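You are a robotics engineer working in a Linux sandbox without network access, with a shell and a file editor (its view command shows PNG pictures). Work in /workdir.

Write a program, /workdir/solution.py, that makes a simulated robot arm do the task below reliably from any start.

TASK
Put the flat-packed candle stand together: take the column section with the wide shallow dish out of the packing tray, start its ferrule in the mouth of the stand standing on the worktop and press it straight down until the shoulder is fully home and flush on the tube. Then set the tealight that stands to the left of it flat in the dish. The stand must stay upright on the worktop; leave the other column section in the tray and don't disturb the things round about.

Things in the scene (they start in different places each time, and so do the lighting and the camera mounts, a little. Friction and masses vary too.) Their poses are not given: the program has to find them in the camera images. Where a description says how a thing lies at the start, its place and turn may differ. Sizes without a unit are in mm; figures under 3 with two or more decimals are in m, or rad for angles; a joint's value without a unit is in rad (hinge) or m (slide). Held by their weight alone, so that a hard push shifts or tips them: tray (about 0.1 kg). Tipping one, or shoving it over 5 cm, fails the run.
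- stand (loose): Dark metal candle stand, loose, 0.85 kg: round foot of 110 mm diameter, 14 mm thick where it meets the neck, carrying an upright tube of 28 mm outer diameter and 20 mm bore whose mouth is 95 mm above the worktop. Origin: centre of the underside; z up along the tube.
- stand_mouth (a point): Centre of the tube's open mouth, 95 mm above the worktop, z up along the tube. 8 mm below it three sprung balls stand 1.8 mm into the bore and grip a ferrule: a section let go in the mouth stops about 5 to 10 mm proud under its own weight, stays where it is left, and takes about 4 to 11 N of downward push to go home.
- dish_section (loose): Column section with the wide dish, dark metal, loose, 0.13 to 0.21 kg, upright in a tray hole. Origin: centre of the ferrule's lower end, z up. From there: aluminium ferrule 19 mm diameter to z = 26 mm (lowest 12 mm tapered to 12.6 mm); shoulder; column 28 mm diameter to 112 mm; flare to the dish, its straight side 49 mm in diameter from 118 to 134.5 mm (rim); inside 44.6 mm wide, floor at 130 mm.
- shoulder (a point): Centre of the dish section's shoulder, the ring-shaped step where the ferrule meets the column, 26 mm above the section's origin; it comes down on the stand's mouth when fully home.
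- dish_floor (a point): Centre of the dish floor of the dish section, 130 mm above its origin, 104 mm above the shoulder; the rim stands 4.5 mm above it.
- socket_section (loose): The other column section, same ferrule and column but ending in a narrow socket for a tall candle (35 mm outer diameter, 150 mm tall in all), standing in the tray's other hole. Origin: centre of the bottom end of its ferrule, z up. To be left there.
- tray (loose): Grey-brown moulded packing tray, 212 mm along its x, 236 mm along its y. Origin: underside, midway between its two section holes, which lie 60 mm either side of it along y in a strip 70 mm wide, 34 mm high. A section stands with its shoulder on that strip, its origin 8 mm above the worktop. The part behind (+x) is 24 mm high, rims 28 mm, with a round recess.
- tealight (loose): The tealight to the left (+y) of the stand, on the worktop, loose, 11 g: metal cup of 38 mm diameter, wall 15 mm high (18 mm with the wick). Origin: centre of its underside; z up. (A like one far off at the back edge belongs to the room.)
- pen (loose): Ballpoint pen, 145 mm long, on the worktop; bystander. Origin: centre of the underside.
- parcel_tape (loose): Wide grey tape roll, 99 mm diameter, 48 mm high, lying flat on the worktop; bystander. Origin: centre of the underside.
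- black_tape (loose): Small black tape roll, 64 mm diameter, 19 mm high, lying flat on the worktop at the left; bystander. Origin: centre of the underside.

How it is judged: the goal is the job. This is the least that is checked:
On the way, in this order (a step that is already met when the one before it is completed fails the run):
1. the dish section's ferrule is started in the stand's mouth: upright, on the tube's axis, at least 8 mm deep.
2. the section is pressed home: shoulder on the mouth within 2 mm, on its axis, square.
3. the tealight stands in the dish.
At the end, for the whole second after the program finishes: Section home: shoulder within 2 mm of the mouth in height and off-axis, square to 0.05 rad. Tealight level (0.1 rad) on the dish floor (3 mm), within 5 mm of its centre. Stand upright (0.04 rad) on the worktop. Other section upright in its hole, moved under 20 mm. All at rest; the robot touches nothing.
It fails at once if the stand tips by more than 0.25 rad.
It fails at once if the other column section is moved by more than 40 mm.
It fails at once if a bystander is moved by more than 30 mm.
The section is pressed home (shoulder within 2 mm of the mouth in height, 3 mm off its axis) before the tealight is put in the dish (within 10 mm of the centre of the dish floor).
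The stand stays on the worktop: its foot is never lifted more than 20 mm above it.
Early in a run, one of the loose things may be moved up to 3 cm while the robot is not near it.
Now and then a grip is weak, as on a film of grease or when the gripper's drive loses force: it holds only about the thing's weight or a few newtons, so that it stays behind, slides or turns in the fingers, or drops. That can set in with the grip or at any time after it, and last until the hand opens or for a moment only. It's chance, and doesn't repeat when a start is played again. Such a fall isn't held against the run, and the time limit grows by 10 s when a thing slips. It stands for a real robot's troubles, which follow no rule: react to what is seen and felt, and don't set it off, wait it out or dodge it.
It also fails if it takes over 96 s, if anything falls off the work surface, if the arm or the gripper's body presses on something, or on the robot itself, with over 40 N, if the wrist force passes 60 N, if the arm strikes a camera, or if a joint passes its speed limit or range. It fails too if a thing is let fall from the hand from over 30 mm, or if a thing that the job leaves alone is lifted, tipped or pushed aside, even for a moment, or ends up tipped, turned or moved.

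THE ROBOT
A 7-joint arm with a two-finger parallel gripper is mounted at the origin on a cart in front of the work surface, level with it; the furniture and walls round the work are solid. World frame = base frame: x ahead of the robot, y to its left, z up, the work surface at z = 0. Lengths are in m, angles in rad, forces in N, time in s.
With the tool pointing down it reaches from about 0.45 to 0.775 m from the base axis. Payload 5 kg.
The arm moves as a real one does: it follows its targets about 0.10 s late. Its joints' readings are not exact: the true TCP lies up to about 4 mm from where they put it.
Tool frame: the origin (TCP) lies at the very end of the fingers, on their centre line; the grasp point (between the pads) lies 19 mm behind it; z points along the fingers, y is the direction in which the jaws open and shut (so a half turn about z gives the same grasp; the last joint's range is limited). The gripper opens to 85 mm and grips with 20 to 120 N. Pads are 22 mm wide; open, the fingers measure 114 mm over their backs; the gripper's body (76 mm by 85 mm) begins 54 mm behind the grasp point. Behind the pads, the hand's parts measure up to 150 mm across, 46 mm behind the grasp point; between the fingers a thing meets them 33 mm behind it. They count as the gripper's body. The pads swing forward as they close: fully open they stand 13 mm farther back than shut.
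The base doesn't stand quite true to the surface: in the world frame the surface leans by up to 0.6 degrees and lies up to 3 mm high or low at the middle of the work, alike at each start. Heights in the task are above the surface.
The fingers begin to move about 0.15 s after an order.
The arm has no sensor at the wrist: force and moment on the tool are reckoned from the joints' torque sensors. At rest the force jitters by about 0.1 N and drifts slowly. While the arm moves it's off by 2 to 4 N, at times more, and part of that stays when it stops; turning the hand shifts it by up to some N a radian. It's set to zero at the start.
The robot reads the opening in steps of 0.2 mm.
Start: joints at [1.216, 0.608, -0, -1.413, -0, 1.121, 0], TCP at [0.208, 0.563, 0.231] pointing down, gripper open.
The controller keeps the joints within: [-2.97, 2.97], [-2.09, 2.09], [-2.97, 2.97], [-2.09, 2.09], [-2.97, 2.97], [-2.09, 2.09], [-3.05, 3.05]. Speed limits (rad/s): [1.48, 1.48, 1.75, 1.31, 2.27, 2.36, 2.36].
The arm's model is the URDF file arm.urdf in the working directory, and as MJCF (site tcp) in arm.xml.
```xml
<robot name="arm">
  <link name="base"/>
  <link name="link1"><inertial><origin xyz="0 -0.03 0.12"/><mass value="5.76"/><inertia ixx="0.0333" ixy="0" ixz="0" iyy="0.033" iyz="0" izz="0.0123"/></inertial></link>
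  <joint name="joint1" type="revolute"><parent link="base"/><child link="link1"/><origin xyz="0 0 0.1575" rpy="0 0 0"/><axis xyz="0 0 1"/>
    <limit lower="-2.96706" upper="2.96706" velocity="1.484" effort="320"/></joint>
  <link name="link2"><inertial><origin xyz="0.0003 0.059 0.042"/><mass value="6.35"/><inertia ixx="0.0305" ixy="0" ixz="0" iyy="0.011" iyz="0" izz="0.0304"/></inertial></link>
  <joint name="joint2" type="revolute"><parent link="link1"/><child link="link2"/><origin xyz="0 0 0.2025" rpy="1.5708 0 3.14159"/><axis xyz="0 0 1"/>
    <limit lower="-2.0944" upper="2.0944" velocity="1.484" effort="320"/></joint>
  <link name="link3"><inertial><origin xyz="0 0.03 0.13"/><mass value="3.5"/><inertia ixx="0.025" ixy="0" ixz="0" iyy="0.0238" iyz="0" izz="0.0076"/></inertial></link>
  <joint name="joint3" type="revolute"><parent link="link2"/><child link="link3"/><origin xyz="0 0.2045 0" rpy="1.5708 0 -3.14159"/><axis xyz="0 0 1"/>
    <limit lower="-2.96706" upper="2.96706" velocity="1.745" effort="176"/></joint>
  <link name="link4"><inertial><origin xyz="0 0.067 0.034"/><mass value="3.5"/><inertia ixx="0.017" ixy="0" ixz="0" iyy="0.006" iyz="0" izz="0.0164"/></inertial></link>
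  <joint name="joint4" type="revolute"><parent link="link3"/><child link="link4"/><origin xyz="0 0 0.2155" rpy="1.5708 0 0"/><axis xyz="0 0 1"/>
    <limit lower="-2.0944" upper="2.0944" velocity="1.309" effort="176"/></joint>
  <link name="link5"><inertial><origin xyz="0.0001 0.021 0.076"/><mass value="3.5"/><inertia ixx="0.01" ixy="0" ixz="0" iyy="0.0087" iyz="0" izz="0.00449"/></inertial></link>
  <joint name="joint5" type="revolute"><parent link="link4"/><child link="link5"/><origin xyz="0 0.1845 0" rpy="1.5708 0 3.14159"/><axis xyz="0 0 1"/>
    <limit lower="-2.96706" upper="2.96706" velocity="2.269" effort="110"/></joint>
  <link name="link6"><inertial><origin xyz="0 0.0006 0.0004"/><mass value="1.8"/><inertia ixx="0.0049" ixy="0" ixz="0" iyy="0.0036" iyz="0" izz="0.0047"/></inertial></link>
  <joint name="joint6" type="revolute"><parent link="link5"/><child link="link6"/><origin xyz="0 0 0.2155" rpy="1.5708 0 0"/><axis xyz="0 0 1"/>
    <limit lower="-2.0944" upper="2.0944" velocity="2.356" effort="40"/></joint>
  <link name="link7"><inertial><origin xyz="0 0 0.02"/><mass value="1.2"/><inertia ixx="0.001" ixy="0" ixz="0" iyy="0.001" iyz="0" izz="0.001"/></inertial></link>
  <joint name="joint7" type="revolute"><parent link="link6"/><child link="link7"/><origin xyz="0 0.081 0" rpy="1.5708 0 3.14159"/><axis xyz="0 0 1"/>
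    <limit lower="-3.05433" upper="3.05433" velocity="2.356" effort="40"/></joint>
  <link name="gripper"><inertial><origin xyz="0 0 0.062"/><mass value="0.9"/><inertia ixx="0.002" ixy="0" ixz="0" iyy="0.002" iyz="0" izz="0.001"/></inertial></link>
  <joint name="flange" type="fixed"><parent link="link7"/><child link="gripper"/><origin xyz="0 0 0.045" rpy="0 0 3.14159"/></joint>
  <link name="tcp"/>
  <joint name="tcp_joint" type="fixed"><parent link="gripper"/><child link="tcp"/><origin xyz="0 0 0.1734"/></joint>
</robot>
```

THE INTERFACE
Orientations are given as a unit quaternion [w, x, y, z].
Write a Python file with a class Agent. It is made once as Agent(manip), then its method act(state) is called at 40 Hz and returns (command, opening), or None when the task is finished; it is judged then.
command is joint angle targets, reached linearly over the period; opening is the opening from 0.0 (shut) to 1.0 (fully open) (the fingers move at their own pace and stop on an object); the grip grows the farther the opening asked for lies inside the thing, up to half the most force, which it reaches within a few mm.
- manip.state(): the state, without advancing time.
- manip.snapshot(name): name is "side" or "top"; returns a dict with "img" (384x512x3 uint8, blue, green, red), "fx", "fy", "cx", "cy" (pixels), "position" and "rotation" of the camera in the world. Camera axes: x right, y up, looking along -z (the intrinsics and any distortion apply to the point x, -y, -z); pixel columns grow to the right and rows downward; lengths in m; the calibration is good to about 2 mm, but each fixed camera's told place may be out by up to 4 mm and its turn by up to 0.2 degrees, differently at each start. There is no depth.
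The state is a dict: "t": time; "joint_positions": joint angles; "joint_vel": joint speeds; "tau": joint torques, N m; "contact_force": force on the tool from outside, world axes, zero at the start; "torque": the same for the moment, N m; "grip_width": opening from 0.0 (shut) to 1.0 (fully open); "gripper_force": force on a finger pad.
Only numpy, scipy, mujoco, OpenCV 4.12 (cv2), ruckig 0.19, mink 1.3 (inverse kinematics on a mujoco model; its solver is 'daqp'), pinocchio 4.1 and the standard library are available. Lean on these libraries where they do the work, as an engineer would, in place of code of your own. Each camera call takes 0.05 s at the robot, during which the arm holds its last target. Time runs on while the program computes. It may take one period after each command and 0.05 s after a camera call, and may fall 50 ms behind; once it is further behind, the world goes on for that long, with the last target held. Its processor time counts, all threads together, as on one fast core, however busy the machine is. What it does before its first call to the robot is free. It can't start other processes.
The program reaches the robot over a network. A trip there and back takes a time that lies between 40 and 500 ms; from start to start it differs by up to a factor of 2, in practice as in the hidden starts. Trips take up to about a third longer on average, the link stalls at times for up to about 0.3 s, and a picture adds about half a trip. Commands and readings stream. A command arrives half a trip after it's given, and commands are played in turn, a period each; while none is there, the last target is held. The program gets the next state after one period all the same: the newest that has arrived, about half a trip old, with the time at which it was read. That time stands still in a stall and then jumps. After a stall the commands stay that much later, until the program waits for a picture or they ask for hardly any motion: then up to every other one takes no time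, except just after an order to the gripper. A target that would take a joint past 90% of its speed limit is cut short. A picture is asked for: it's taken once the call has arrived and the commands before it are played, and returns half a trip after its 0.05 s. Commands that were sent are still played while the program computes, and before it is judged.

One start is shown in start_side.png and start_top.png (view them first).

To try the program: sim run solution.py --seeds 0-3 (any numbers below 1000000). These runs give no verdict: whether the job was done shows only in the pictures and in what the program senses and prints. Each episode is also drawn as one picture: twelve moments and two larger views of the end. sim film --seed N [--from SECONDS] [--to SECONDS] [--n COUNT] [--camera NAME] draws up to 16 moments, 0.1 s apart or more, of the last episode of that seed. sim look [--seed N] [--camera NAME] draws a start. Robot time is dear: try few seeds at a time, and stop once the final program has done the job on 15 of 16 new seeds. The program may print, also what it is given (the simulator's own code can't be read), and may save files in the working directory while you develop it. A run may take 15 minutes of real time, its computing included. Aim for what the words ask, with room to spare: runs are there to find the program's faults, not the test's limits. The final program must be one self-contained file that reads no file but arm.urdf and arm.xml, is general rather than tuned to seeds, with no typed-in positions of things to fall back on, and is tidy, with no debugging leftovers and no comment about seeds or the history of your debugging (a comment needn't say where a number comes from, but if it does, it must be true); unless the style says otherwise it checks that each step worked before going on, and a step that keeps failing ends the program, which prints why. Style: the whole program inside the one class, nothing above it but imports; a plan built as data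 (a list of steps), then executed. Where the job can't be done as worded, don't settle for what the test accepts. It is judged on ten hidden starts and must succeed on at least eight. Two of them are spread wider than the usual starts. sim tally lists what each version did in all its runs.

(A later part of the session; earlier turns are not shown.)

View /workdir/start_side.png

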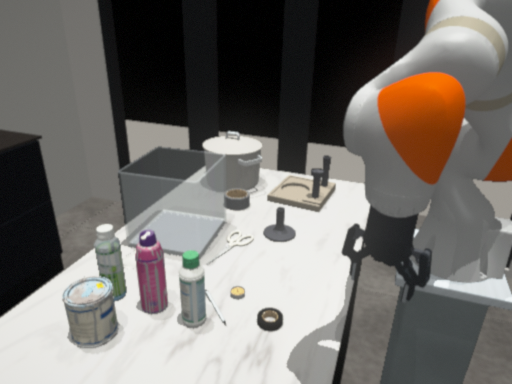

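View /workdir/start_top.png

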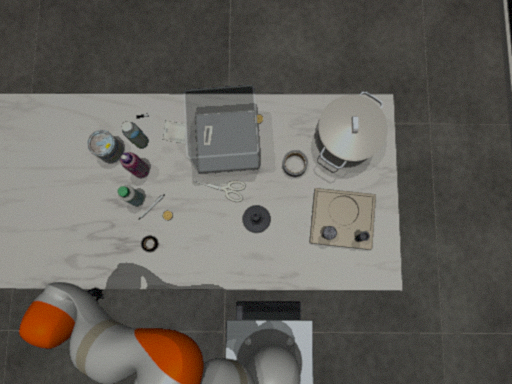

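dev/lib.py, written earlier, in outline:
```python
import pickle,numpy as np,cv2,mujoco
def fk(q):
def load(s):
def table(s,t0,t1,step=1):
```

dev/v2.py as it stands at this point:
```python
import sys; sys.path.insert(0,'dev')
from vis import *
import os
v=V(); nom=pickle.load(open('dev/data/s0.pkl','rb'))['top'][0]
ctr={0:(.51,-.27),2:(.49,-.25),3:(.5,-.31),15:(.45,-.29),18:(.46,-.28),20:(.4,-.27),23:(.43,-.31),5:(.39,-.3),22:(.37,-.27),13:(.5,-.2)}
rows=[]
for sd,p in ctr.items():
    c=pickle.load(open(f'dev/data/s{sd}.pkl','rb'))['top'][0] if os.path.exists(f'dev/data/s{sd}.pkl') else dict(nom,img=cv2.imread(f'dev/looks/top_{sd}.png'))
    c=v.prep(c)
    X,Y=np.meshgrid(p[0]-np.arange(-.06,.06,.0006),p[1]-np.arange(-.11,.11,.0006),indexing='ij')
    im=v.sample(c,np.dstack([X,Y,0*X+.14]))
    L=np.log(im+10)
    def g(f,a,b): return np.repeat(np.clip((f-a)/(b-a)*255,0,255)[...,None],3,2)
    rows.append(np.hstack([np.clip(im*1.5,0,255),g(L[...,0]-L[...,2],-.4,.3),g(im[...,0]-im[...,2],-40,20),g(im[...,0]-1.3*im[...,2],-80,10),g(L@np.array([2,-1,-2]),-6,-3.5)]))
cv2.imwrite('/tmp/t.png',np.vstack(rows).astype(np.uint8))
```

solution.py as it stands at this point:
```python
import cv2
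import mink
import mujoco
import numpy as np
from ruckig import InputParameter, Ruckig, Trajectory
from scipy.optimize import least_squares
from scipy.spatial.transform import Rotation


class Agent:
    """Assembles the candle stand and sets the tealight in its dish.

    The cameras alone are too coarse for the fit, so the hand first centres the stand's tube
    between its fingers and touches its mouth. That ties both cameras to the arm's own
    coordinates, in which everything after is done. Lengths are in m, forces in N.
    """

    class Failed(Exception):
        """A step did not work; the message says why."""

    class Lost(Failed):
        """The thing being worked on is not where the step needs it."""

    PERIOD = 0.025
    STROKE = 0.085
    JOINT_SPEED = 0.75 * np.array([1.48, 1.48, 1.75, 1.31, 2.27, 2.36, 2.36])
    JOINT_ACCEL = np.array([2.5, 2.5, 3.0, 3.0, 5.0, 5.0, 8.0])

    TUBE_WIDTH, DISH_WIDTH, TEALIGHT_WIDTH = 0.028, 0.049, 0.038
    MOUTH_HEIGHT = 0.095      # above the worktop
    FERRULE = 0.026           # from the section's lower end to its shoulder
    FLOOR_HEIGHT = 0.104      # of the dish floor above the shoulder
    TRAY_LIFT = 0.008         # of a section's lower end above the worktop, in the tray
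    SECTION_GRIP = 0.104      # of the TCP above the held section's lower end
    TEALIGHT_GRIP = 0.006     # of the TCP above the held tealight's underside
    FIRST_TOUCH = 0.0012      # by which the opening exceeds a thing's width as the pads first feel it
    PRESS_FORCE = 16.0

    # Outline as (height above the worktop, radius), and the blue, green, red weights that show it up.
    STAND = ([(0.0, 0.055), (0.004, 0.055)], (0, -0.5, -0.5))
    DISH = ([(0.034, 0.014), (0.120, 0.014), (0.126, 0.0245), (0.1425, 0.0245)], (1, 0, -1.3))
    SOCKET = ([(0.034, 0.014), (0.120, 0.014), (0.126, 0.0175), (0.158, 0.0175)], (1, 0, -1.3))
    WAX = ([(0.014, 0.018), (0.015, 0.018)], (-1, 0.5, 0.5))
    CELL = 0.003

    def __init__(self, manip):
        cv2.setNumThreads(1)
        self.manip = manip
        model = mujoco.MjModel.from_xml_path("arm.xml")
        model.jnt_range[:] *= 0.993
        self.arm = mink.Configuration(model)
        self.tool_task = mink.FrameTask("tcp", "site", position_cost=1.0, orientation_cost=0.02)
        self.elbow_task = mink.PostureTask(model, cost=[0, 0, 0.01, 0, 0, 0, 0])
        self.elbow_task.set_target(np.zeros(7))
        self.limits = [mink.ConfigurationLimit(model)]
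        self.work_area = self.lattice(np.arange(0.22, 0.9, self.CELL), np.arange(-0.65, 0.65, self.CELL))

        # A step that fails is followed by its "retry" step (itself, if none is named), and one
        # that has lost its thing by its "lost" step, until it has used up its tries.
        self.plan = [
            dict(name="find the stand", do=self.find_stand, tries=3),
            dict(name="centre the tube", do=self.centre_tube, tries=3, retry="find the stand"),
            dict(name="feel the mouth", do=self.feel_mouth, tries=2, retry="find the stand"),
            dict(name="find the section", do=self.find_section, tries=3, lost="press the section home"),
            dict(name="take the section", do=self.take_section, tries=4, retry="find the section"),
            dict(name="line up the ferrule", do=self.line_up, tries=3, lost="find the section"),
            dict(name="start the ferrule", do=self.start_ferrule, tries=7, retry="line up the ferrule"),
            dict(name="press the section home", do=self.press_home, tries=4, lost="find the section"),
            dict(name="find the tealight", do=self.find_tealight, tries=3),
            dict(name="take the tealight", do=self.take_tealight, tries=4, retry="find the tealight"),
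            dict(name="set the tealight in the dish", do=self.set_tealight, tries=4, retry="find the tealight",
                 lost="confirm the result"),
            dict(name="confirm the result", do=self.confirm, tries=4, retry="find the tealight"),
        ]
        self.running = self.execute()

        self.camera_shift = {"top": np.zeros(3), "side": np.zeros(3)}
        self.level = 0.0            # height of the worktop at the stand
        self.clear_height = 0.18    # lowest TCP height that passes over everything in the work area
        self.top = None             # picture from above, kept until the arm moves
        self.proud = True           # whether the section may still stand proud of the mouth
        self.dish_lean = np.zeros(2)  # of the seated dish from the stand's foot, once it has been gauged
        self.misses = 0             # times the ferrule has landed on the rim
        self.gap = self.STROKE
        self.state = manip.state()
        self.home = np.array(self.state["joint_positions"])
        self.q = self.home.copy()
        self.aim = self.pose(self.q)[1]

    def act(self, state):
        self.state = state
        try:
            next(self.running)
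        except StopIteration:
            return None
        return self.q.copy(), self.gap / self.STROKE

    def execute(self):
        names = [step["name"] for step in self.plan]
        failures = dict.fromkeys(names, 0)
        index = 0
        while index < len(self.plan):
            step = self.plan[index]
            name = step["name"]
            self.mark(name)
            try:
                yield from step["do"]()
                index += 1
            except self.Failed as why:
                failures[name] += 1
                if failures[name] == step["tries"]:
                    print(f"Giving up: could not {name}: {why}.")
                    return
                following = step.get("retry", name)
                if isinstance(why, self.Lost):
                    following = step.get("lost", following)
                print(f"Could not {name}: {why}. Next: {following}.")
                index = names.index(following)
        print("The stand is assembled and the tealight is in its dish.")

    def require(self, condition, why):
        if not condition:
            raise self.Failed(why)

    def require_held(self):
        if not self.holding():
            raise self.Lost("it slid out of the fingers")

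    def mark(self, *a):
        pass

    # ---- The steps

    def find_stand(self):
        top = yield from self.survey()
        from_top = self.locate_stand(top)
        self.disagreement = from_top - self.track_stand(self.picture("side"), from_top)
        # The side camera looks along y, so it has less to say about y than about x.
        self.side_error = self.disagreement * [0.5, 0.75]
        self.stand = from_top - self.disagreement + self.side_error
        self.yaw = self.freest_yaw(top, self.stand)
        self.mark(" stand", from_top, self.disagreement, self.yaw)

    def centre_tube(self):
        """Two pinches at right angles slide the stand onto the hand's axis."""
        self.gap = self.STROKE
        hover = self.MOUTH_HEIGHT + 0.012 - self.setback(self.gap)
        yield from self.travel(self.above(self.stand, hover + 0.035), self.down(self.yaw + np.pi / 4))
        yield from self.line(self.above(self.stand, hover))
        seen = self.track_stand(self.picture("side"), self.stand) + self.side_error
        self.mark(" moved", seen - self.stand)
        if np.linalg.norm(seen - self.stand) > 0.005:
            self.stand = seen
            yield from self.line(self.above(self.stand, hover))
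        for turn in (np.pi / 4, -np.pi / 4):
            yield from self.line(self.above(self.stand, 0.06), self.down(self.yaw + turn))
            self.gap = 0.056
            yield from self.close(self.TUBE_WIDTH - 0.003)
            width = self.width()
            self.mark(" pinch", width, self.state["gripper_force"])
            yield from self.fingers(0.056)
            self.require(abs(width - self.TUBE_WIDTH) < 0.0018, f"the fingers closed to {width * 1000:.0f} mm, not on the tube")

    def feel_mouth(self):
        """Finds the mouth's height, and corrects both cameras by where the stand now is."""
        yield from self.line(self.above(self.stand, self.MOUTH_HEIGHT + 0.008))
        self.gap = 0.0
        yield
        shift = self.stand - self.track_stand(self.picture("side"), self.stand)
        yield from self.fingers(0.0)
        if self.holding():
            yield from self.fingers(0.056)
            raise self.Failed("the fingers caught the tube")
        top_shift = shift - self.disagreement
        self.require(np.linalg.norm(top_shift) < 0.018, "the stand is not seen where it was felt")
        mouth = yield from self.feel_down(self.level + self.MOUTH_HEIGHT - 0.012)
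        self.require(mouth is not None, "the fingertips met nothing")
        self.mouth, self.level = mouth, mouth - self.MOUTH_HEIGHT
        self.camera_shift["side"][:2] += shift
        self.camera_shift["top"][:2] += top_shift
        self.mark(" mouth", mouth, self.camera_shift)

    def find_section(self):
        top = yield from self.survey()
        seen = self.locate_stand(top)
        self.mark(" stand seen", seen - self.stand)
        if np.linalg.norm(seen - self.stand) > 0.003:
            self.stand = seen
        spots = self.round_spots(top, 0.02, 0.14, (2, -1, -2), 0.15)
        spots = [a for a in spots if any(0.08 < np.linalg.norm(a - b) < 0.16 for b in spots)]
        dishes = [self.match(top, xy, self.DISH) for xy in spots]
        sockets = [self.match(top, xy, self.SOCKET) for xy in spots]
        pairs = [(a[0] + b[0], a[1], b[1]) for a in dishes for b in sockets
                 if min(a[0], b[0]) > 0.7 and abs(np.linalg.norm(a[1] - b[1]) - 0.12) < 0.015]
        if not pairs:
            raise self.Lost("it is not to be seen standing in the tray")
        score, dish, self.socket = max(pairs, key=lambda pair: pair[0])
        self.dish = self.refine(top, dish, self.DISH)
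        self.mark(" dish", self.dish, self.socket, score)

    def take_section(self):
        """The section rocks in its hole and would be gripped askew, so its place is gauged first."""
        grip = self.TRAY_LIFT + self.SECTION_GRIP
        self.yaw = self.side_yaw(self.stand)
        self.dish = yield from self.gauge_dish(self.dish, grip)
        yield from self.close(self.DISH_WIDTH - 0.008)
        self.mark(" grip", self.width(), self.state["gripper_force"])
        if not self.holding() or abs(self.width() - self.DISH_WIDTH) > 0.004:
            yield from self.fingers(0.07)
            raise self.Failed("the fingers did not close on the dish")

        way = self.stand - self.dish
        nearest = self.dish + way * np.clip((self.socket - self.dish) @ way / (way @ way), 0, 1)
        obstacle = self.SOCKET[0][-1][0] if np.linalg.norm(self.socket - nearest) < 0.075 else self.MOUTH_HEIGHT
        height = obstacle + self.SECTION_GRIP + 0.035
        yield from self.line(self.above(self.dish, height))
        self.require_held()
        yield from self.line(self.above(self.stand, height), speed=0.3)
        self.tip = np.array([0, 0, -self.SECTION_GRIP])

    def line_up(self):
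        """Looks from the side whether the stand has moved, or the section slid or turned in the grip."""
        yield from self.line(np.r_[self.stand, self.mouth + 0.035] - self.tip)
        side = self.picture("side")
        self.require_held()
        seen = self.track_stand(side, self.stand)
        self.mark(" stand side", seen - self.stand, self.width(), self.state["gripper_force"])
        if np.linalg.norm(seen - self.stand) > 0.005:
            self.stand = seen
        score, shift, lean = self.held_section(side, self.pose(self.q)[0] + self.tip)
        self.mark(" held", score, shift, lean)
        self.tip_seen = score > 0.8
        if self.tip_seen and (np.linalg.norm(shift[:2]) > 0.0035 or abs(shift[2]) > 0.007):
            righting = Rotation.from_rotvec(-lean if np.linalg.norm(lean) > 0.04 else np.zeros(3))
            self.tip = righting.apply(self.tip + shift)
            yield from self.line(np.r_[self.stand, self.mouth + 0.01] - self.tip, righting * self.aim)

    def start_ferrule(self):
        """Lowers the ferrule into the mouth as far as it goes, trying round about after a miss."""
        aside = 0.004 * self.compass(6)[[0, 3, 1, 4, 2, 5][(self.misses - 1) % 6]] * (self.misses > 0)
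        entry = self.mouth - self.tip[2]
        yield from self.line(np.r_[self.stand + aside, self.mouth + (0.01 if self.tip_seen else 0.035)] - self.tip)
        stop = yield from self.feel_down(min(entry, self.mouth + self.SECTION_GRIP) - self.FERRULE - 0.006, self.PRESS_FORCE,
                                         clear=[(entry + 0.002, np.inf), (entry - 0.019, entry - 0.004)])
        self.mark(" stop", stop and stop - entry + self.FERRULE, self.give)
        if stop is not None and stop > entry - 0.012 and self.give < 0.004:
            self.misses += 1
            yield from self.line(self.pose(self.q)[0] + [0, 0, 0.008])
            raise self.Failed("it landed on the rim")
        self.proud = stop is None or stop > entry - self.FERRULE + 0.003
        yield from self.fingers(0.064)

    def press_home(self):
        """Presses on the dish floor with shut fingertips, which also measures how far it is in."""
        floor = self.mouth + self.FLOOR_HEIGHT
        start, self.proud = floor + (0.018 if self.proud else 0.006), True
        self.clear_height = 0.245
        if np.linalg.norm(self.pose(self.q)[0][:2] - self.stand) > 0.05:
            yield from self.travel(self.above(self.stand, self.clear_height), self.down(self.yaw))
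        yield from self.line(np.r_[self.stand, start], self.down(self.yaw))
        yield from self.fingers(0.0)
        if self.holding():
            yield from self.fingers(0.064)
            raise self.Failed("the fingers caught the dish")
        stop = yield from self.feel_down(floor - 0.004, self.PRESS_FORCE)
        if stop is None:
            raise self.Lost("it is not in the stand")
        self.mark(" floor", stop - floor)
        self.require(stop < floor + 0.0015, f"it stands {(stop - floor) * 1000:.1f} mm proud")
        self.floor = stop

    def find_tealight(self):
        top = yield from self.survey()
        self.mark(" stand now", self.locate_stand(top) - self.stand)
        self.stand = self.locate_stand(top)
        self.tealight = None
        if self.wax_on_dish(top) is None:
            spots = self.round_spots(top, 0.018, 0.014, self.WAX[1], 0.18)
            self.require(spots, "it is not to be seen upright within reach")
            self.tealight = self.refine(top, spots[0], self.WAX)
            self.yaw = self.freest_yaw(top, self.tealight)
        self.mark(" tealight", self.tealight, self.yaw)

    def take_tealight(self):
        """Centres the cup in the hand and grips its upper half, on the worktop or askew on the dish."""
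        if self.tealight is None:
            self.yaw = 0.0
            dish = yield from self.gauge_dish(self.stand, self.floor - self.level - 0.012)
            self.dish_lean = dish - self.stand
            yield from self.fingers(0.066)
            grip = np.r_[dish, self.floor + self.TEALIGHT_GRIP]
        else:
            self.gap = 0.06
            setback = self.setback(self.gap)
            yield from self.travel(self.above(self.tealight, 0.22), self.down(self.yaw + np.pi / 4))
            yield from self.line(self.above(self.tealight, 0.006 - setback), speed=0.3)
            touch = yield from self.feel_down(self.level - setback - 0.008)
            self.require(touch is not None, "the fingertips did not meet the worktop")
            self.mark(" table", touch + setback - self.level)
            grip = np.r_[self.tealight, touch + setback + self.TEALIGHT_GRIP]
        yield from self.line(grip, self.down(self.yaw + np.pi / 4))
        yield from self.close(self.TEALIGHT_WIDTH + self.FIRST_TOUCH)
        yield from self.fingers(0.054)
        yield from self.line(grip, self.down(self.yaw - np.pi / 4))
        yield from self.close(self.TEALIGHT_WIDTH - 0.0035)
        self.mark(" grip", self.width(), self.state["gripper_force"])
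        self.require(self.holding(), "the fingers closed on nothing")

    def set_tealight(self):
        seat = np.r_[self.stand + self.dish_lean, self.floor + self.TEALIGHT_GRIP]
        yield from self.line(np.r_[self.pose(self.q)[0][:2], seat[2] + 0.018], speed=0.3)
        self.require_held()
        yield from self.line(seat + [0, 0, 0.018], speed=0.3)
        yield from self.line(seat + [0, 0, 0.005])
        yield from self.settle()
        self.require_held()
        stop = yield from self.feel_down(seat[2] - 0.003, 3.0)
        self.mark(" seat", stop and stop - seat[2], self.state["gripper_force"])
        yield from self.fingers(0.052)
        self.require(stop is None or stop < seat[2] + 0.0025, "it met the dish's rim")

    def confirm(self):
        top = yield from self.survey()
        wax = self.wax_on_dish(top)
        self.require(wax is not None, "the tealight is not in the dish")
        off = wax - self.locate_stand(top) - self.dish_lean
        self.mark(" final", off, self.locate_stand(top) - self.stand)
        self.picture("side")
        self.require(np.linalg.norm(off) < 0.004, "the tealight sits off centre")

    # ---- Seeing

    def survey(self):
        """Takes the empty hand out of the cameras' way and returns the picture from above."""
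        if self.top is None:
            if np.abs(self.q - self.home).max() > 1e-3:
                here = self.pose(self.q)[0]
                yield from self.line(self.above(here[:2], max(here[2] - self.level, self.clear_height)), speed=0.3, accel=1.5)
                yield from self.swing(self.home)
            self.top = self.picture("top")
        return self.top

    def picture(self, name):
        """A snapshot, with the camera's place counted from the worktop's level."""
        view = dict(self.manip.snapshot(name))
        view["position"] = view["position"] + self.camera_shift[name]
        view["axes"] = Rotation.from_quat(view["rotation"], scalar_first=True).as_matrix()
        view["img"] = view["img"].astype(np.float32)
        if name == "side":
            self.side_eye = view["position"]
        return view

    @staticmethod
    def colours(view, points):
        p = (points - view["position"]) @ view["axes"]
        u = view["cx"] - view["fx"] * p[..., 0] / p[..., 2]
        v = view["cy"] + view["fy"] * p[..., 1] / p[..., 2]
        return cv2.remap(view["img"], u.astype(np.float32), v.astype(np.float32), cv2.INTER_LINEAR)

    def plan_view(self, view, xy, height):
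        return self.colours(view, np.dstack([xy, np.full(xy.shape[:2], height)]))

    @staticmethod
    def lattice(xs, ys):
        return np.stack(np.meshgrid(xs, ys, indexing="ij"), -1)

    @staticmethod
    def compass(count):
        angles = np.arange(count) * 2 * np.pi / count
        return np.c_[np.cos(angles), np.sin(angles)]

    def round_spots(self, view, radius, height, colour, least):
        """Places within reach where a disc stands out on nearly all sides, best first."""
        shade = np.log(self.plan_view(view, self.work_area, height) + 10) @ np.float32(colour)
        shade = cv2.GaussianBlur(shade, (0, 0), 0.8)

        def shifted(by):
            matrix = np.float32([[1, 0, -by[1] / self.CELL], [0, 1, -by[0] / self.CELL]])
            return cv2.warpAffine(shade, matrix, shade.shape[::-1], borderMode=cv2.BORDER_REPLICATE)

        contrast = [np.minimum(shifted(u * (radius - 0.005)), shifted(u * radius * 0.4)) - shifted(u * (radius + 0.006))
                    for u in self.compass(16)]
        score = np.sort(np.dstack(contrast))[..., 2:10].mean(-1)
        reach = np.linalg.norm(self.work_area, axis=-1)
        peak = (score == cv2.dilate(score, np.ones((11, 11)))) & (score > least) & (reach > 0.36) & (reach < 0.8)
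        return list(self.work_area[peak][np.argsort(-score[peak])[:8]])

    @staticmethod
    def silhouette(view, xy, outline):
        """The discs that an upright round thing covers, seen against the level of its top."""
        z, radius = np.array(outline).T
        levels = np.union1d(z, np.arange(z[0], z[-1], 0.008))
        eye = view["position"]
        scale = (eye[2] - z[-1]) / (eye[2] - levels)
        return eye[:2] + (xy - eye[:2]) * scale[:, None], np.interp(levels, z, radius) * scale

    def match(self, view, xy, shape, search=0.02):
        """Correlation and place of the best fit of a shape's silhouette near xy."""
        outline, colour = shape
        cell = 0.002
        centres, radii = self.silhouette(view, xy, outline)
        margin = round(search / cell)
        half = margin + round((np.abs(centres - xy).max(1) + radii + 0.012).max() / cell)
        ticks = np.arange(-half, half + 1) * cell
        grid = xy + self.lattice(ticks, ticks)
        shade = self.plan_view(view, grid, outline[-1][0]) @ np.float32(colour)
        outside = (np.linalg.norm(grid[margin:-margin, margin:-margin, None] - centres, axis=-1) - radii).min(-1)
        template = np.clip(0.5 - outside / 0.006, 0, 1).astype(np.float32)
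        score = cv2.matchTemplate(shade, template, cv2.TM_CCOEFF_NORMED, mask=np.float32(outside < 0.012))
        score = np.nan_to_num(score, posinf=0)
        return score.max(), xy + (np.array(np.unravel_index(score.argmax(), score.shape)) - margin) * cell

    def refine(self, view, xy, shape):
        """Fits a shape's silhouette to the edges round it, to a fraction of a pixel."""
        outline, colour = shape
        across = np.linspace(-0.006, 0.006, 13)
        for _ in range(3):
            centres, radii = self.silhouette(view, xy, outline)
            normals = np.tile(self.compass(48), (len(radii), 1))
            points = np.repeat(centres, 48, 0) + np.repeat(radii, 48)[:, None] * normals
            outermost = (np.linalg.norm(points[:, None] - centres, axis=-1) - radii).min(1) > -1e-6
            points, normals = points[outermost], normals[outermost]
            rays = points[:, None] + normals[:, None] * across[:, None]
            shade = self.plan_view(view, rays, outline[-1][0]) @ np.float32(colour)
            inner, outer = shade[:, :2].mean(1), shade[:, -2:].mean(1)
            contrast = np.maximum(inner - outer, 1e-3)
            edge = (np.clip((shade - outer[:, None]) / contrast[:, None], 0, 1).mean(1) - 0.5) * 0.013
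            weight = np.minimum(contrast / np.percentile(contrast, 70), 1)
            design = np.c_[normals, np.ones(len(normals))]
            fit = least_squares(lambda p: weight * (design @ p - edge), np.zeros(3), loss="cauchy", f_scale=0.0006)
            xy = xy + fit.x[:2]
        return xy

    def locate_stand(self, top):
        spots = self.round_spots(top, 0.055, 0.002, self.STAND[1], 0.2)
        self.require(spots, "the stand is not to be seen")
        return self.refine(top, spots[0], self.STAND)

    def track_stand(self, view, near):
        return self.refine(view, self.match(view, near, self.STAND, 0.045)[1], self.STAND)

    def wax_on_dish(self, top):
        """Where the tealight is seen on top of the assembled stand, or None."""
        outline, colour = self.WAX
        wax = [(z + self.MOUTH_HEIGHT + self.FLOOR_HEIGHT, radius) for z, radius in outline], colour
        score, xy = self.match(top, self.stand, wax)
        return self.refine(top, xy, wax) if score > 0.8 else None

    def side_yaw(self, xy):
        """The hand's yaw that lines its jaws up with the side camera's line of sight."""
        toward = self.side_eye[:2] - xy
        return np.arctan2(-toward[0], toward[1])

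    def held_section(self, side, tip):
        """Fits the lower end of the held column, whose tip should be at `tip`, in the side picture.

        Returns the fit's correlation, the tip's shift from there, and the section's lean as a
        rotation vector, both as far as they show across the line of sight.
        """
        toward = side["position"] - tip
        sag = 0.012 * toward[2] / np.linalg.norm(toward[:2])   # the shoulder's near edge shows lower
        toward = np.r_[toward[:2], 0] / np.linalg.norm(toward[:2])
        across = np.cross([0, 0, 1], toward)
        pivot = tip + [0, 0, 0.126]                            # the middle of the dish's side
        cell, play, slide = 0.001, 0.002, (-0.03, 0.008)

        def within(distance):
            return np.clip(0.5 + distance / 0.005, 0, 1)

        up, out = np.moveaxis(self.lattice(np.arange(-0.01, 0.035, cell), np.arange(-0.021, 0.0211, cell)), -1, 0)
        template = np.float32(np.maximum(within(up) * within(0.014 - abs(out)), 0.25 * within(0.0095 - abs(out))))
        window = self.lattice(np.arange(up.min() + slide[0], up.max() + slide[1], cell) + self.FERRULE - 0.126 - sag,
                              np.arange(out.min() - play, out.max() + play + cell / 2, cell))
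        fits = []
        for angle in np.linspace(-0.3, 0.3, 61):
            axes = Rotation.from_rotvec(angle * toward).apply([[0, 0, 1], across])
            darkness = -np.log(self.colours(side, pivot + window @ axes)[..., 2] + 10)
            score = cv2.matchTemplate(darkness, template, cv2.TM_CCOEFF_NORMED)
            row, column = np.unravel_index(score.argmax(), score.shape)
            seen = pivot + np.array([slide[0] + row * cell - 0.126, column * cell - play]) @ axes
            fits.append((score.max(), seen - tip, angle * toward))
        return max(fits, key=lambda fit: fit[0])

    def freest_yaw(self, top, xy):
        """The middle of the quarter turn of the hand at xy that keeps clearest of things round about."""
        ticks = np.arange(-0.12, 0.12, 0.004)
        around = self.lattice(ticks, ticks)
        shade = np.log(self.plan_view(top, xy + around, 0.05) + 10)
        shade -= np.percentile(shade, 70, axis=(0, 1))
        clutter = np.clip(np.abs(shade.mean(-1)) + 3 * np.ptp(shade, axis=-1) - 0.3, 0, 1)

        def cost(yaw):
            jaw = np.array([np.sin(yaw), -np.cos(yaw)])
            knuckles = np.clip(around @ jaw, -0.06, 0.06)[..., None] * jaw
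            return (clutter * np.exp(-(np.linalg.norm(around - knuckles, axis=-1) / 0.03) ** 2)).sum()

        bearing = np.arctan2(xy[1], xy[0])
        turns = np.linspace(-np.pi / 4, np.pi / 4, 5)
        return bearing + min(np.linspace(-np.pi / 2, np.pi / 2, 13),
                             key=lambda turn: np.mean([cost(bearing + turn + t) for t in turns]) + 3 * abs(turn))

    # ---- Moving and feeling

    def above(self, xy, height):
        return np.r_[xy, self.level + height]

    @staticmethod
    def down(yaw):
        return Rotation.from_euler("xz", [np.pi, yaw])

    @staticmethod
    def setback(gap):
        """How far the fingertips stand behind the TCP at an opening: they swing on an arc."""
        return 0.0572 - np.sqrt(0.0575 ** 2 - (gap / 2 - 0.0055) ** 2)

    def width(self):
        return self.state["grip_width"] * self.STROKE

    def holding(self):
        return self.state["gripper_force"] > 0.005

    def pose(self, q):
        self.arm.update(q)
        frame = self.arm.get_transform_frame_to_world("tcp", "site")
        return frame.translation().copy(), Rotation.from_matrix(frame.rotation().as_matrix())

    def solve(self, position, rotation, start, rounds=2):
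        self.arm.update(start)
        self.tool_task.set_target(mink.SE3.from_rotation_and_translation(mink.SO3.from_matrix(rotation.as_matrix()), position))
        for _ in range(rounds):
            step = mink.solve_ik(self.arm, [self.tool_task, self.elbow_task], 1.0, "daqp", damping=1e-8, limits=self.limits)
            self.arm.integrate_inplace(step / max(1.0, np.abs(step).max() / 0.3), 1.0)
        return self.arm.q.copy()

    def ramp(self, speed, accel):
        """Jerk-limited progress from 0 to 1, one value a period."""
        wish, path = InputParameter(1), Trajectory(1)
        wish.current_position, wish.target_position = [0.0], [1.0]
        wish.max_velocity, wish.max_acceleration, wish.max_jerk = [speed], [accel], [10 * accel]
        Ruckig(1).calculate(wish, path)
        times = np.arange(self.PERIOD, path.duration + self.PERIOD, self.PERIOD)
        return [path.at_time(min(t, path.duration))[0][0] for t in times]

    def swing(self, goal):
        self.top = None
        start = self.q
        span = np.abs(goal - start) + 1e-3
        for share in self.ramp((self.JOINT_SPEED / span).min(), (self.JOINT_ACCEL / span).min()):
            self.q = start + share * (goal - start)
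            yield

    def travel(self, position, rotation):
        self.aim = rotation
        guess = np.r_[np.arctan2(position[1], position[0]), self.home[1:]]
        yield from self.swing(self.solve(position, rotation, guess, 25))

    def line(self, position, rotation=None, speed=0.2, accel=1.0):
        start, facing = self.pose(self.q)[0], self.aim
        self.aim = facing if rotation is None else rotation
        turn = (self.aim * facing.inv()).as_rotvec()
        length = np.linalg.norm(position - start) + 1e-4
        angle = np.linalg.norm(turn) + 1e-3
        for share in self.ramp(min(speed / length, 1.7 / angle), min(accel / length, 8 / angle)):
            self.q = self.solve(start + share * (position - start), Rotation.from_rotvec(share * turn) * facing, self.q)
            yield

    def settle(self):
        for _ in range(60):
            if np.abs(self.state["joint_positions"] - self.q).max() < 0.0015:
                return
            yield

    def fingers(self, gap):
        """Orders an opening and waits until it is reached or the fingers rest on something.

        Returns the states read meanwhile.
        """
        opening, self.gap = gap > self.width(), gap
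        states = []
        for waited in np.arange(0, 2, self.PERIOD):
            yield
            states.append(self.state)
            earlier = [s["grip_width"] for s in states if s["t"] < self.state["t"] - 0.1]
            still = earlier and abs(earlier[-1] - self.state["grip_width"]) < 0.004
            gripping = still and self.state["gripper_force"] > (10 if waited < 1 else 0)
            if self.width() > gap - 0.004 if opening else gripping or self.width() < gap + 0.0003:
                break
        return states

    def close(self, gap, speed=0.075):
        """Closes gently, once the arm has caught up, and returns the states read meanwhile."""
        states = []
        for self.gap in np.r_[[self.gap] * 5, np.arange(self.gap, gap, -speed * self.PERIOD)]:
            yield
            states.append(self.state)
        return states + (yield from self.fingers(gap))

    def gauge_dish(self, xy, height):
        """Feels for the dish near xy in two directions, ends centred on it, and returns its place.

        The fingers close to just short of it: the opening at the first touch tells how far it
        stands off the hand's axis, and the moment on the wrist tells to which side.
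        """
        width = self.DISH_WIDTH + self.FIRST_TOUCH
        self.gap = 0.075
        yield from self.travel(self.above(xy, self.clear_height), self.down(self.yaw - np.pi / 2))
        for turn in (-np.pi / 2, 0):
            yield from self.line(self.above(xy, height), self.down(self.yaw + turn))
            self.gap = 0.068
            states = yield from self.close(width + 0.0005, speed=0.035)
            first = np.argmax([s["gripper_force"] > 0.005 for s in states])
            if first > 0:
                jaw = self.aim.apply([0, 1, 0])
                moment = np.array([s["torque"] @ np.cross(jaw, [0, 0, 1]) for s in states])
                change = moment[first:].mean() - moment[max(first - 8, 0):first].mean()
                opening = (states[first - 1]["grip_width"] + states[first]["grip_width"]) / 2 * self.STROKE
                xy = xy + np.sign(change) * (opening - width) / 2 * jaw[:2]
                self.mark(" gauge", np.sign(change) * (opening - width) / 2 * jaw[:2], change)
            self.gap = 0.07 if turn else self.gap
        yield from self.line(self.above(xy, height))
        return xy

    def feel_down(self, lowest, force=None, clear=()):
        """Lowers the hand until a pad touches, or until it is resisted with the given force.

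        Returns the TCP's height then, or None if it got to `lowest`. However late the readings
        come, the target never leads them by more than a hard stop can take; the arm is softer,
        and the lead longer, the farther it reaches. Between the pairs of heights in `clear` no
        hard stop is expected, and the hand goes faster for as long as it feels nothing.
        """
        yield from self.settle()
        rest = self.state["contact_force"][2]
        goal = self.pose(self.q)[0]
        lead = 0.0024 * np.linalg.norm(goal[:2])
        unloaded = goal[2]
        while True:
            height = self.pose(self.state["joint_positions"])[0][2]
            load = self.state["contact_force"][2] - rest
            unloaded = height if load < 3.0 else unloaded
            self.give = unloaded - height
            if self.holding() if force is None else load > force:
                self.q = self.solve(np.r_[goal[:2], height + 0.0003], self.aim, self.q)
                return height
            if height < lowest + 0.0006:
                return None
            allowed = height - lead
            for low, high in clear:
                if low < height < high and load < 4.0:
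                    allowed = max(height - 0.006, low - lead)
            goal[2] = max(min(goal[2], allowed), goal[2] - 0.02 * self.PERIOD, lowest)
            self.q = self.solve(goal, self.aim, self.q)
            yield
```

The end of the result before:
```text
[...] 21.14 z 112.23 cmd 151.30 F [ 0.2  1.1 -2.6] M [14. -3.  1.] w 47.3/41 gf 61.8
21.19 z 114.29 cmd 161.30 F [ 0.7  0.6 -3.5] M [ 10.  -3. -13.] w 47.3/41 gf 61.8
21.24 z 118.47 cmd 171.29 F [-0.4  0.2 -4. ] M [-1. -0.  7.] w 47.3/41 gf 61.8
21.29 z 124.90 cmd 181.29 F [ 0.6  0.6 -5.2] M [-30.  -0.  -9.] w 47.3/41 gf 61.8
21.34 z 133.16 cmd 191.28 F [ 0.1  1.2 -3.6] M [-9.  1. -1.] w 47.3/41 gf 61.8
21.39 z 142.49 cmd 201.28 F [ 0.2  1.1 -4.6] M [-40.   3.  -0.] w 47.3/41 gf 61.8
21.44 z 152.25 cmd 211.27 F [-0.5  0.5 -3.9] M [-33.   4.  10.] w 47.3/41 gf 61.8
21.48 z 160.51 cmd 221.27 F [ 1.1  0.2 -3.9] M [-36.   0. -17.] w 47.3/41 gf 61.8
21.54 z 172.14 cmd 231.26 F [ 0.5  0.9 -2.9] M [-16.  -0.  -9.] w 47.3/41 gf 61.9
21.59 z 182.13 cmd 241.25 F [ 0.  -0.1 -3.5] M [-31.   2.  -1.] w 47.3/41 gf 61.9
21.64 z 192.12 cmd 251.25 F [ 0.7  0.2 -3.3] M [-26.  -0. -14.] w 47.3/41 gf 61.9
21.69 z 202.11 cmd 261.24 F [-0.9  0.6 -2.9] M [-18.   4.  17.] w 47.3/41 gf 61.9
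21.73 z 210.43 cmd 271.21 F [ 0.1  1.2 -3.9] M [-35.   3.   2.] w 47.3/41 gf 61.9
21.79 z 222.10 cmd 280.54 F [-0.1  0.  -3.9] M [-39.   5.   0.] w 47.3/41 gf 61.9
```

```bash
cd /workdir; python - <<'E'
s=open('solution.py').read()
def cut(a,b,new):
    global s
    i=s.index(a); j=s.index(b,i); s=s[:i]+new+s[j:]
def rep(a,b):
    global s
    assert a in s,a
    s=s.replace(a,b)
rep('do=self.find_section, tries=3','do=self.find_section, tries=2')
rep('do=self.start_ferrule, tries=7','do=self.start_ferrule, tries=6')
rep("        self.top = None             # picture from above, kept until the arm moves\n","")
rep("        self.top = None\n","")
cut("    def survey(self)","    def picture(",'''    def survey(self):
        """Takes the empty hand out of the cameras' way and returns the picture from above."""
        if np.abs(self.q - self.home).max() > 1e-3:
            here = self.pose(self.q)[0]
            yield from self.line(np.maximum(here, self.above(here[:2], self.clear_height)), speed=0.3, accel=1.5)
            yield from self.swing(self.home)
        return self.picture("top")

''')
cut("    def find_stand","    def press_home",'''    def find_stand(self):
        top = yield from self.survey()
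        self.from_top = self.locate_stand(top)
        self.from_side = self.track_stand(self.picture("side"), self.from_top)
        # The side camera looks along y, so it has less to say about y than about x.
        self.stand = self.from_top + (self.from_side - self.from_top) * [0.5, 0.25]
        self.yaw = self.freest_yaw(top, self.stand)
        self.mark(" stand", self.from_top, self.from_top - self.from_side, self.yaw)

    def centre_tube(self):
        """Two pinches at right angles slide the stand onto the hand's axis."""
        self.gap = self.STROKE
        hover = self.MOUTH_HEIGHT + 0.012 - self.setback(self.gap)
        yield from self.travel(self.above(self.stand, hover + 0.035), self.down(self.yaw + np.pi / 4))
        yield from self.line(self.above(self.stand, hover))
        seen = self.track_stand(self.picture("side"), self.from_side)
        moved, self.from_side = seen - self.from_side, seen
        self.mark(" moved", moved)
        if np.linalg.norm(moved) > 0.005:
            self.stand, self.from_top = self.stand + moved, self.from_top + moved
            yield from self.line(self.above(self.stand, hover))
        for turn in (np.pi / 4, -np.pi / 4):
            yield from self.line(self.above(self.stand, 0.06), self.down(self.yaw + turn))
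            self.gap = 0.056
            yield from self.close(self.TUBE_WIDTH - 0.003)
            width = self.width()
            self.mark(" pinch", width, self.state["gripper_force"])
            yield from self.fingers(0.056)
            self.require(abs(width - self.TUBE_WIDTH) < 0.002, f"the fingers closed to {width * 1000:.0f} mm, not on the tube")

    def feel_mouth(self):
        """Finds the mouth's height, and corrects both cameras by where the stand now is."""
        yield from self.line(self.above(self.stand, self.MOUTH_HEIGHT + 0.008))
        seen = self.track_stand(self.picture("side"), self.from_side)
        top_shift = self.stand - (self.from_top + seen - self.from_side)
        self.require(np.linalg.norm(top_shift) < 0.018, "the stand is not seen where it was felt")
        yield from self.shut("the tube")
        mouth = yield from self.feel_down(self.level + self.MOUTH_HEIGHT - 0.012)
        self.require(mouth is not None, "the fingertips met nothing")
        self.mouth, self.level = mouth, mouth - self.MOUTH_HEIGHT
        self.camera_shift["side"][:2] += self.stand - seen
        self.camera_shift["top"][:2] += top_shift
        self.mark(" mouth", mouth, self.camera_shift)

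    def find_section(self):
        top = yield from self.survey()
        moved = self.locate_stand(top) - self.stand
        self.mark(" stand seen", moved)
        if np.linalg.norm(moved) > 0.003:
            self.stand = self.stand + moved
        else:
            self.camera_shift["top"][:2] -= moved
            top["position"][:2] -= moved
        spots = self.round_spots(top, 0.02, 0.14, (2, -1, -2), 0.15)
        spots = [a for a in spots if any(0.08 < np.linalg.norm(a - b) < 0.16 for b in spots)]
        dishes = [self.match(top, xy, self.DISH) for xy in spots]
        sockets = [self.match(top, xy, self.SOCKET) for xy in spots]
        pairs = [(a[0] + b[0], a[1], b[1]) for a in dishes for b in sockets
                 if min(a[0], b[0]) > 0.7 and abs(np.linalg.norm(a[1] - b[1]) - self.HOLE_SPACING) < 0.015]
        if not pairs:
            raise self.Lost("it is not standing in the tray")
        score, dish, self.socket = max(pairs, key=lambda pair: pair[0])
        self.dish = self.refine(top, dish, self.DISH)
        self.mark(" dish", self.dish, self.socket, score)

    def take_section(self):
        """The section rocks in its hole and would be gripped askew, so its place is gauged first."""
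        self.yaw = self.side_yaw(self.stand)
        self.dish = yield from self.gauge_dish(self.dish, self.TRAY_LIFT + self.SECTION_GRIP)
        yield from self.close(self.DISH_WIDTH - 0.008)
        self.mark(" grip", self.width(), self.state["gripper_force"])
        if not self.holding() or abs(self.width() - self.DISH_WIDTH) > 0.004:
            yield from self.fingers(0.07)
            raise self.Failed("the fingers did not close on the dish")
        self.keep_attitude()
        # From the TCP to the ferrule's tip, by way of the dish between the pads.
        self.tip = self.aim.apply([0, 0, self.SECTION_GRIP - self.DISH_MIDDLE]) - [0, 0, self.DISH_MIDDLE]

        way = self.stand - self.dish
        nearest = self.dish + way * np.clip((self.socket - self.dish) @ way / (way @ way), 0, 1)
        obstacle = self.SOCKET[0][-1][0] if np.linalg.norm(self.socket - nearest) < 0.075 else self.MOUTH_HEIGHT
        height = obstacle + self.SECTION_GRIP + self.SLIDE_ROOM
        yield from self.line(self.above(self.dish, height))
        self.require_held()
        yield from self.line(self.above(self.stand, height), speed=0.3)

    def line_up(self):
        """Looks from the side whether the stand has moved, or the section slid or turned in the grip."""
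        side, fitted, shift, lean = yield from self.look_at_section(self.tip, self.aim)
        seen = self.track_stand(side, self.stand)
        self.mark(" stand side", seen - self.stand, self.width(), self.state["gripper_force"])
        if np.linalg.norm(seen - self.stand) > 0.006:
            self.stand = seen
        if fitted and not self.in_place(shift):
            # A fit that doesn't move along with the hand was of something behind the section.
            attitude, righting = self.aim, Rotation.from_rotvec(-lean * (np.linalg.norm(lean) > 0.04))
            tip = righting.apply(self.tip + shift)
            _, fitted, shift, _ = yield from self.look_at_section(tip, righting * attitude)
            fitted = fitted and self.in_place(shift)
            self.tip, self.aim = (tip, self.aim) if fitted else (self.tip, attitude)
            if not fitted:
                yield from self.line(self.pose(self.q)[0], attitude)
        self.tip_seen = fitted

    def start_ferrule(self):
        """Lowers the ferrule into the mouth as far as it goes, trying round about after a miss."""
        aside = 0.0035 * np.array([(0, 0), (0, 1), (0, -1), (1, 0), (-1, 0)][self.misses % 5])
        entry = self.mouth - self.tip[2]
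        lowest = min(entry, self.mouth + self.SECTION_GRIP) - self.FERRULE - 0.006
        yield from self.line(np.r_[self.stand + aside, self.mouth + (0.01 if self.tip_seen else self.SLIDE_ROOM)] - self.tip)
        stop = yield from self.feel_down(lowest, self.PRESS_FORCE, clear=[(entry + 0.002, np.inf), (entry - 0.019, entry - 0.004)])
        self.mark(" stop", stop and stop - entry + self.FERRULE, self.give)
        # The rim stops it dead, whereas the shoulder comes home only after the sprung balls have given.
        if stop is not None and stop > entry - 0.012 and self.give < 0.004:
            self.misses += 1
            yield from self.line(self.pose(self.q)[0] + [0, 0, 0.008])
            raise self.Failed("it landed on the rim")
        self.proud = stop is None or stop > entry - self.FERRULE + 0.002
        yield from self.fingers(0.064)

''')
rep('''        yield from self.fingers(0.0)
        if self.holding():
            yield from self.fingers(0.064)
            raise self.Failed("the fingers caught the dish")
''','''        yield from self.shut("the dish")
''')
rep("    TEALIGHT_GRIP =","    SLIDE_ROOM = 0.035        # kept under the carried section, which may have slid down in the grip\n    TEALIGHT_GRIP =")
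rep("    TRAY_LIFT =","    DISH_MIDDLE = 0.126       # of the dish's straight side above the section's lower end\n    HOLE_SPACING = 0.120\n    TRAY_LIFT =")
rep('''            self.tealight = self.refine(top, spots[0], self.WAX)
''','''            self.tealight = self.refine(top, spots[0], self.WAX)
            self.require(np.linalg.norm(self.tealight - self.stand) > 0.08, "it lies too close to the column for the hand")
''')
rep('''        self.require(self.holding(), "the fingers closed on nothing")
''','''        self.require(self.holding(), "the fingers closed on nothing")
        self.keep_attitude()
''')
rep("            self.gap = 0.06\n","            self.gap = 0.058\n")
cut("    def held_section","        toward = side",'''    def look_at_section(self, tip, attitude):
        """Holds the ferrule's tip, thought to be `tip` from the TCP, over the mouth and fits it."""
        target = np.r_[self.stand, self.mouth + self.SLIDE_ROOM]
        yield from self.line(target - tip, attitude)
        side = self.picture("side")
        self.require_held()
        score, shift, lean = self.fit_column(side, target - [0, 0, self.level])
        self.mark(" held", score, shift, lean)
        return side, score > 0.8, shift, lean

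    @staticmethod
    def in_place(shift):
        return np.linalg.norm(shift[:2]) < 0.0035 and abs(shift[2]) < 0.007

    def fit_column(self, side, tip):
        """Fits the lower end of the held column, whose tip should be at `tip`, in the side picture.

        Returns the fit's correlation, the tip's shift from there, and the section's lean as a
        rotation vector, both as far as they show across the line of sight.
        """
''')
rep("        pivot = tip + [0, 0, 0.126]                            # the middle of the dish's side","        pivot = tip + [0, 0, self.DISH_MIDDLE]")
rep("self.FERRULE - 0.126","self.FERRULE - self.DISH_MIDDLE"); rep("row * cell - 0.126","row * cell - self.DISH_MIDDLE")
rep('''    def close(self, gap''','''    def shut(self, beneath):
        """Shuts the fingers just above a thing, and lets go again if they catch it."""
        yield from self.fingers(0.0)
        if self.holding():
            yield from self.fingers(0.064)
            raise self.Failed(f"the fingers caught {beneath}")

    def close(self, gap''')
rep('''    def settle(self):''','''    def keep_attitude(self):
        """Close to its base the arm can't point the hand quite down; a thing gripped so stays
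        upright only if the hand keeps that lean."""
        self.aim = self.pose(self.q)[1]

    def settle(self):''')
cut("            states = yield from self.close(width + 0.0005","            self.gap = 0.07 if turn",'''            states = yield from self.close(width + 0.0008, speed=0.035)
            for _ in range(5):
                yield
                states.append(self.state)
            pad = np.array([s["gripper_force"] for s in states])
            first = np.argmax(pad > self.FAINTEST_TOUCH)
            if first > 0:
                jaw = self.aim.apply([0, 1, 0])
                moment = np.array([s["torque"] @ np.cross(jaw, [0, 0, 1]) for s in states])
                side = np.sign(pad @ (moment - moment[max(first - 8, 0):first].mean()))
                opening = (states[first - 1]["grip_width"] + states[first]["grip_width"]) / 2 * self.STROKE
                xy = xy + side * (opening - width) / 2 * jaw[:2]
                self.mark(" gauge", side * (opening - width) / 2 * jaw[:2], pad @ (moment - moment[max(first - 8, 0):first].mean()) / np.linalg.norm(pad) / 0.007)
''')
rep('gripper_force"] > 0.005','gripper_force"] > self.FAINTEST_TOUCH')
rep("    PRESS_FORCE = 16.0\n","    FAINTEST_TOUCH = 0.005\n    PRESS_FORCE = 16.0\n")
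rep("axis=-1) - 0.3, 0, 1)","axis=-1) - 0.18, 0, 1)\n        self._cl = clutter")
rep("+ 3 * abs(turn)","+ abs(turn)")
open('solution.py','w').write(s)
E
cat > dev/clut.py <<'E'
import sys; sys.path.insert(0,'dev')
from lib import *
exec(open('solution.py').read())
class M:
    def state(s): return dict(joint_positions=np.array([1.216,.608,0,-1.413,0,1.121,0]))
    def snapshot(s,n): return s.c
m_=M(); A=Agent(m_); nom=pickle.load(open('dev/data/s0.pkl','rb'))['top'][0]; T=[]
import os
for sd in (2,3,6,7,11,14,17,19,23,9):
    m_.c=pickle.load(open(f'dev/data/s{sd}.pkl','rb'))['top'][0] if os.path.exists(f'dev/data/s{sd}.pkl') else dict(nom,img=cv2.imread(f'dev/looks/top_{sd}.png'))
    top=A.picture('top')
    row=[]
    for xy in (A.round_spots(top,.018,.014,A.WAX[1],.18)[0],A.locate_stand(top)):
        y=A.freest_yaw(top,xy); t=np.arange(-.12,.12,.001); im=np.clip(A.plan_view(top,xy+A.lattice(t,t),.05)*1.3,0,255).astype(np.uint8)
        for a in (-.785,0,.785):
            j=np.array([np.sin(y+a),-np.cos(y+a)])*70; cv2.line(im,(int(120-j[1]),int(120-j[0])),(int(120+j[1]),int(120+j[0])),(0,0,255),1)
        row+= [im[::-1,::-1],np.repeat(cv2.resize((A._cl*255).astype(np.uint8),(240,240))[::-1,::-1,None],3,2)]
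    T.append(np.hstack(row))
cv2.imwrite('/tmp/t.png',np.vstack([np.hstack(T[i:i+2]) for i in range(0,10,2)]))
E
python dev/clut.py; sed -i '/self._cl = clutter/d' solution.py
```

View /tmp/t.png

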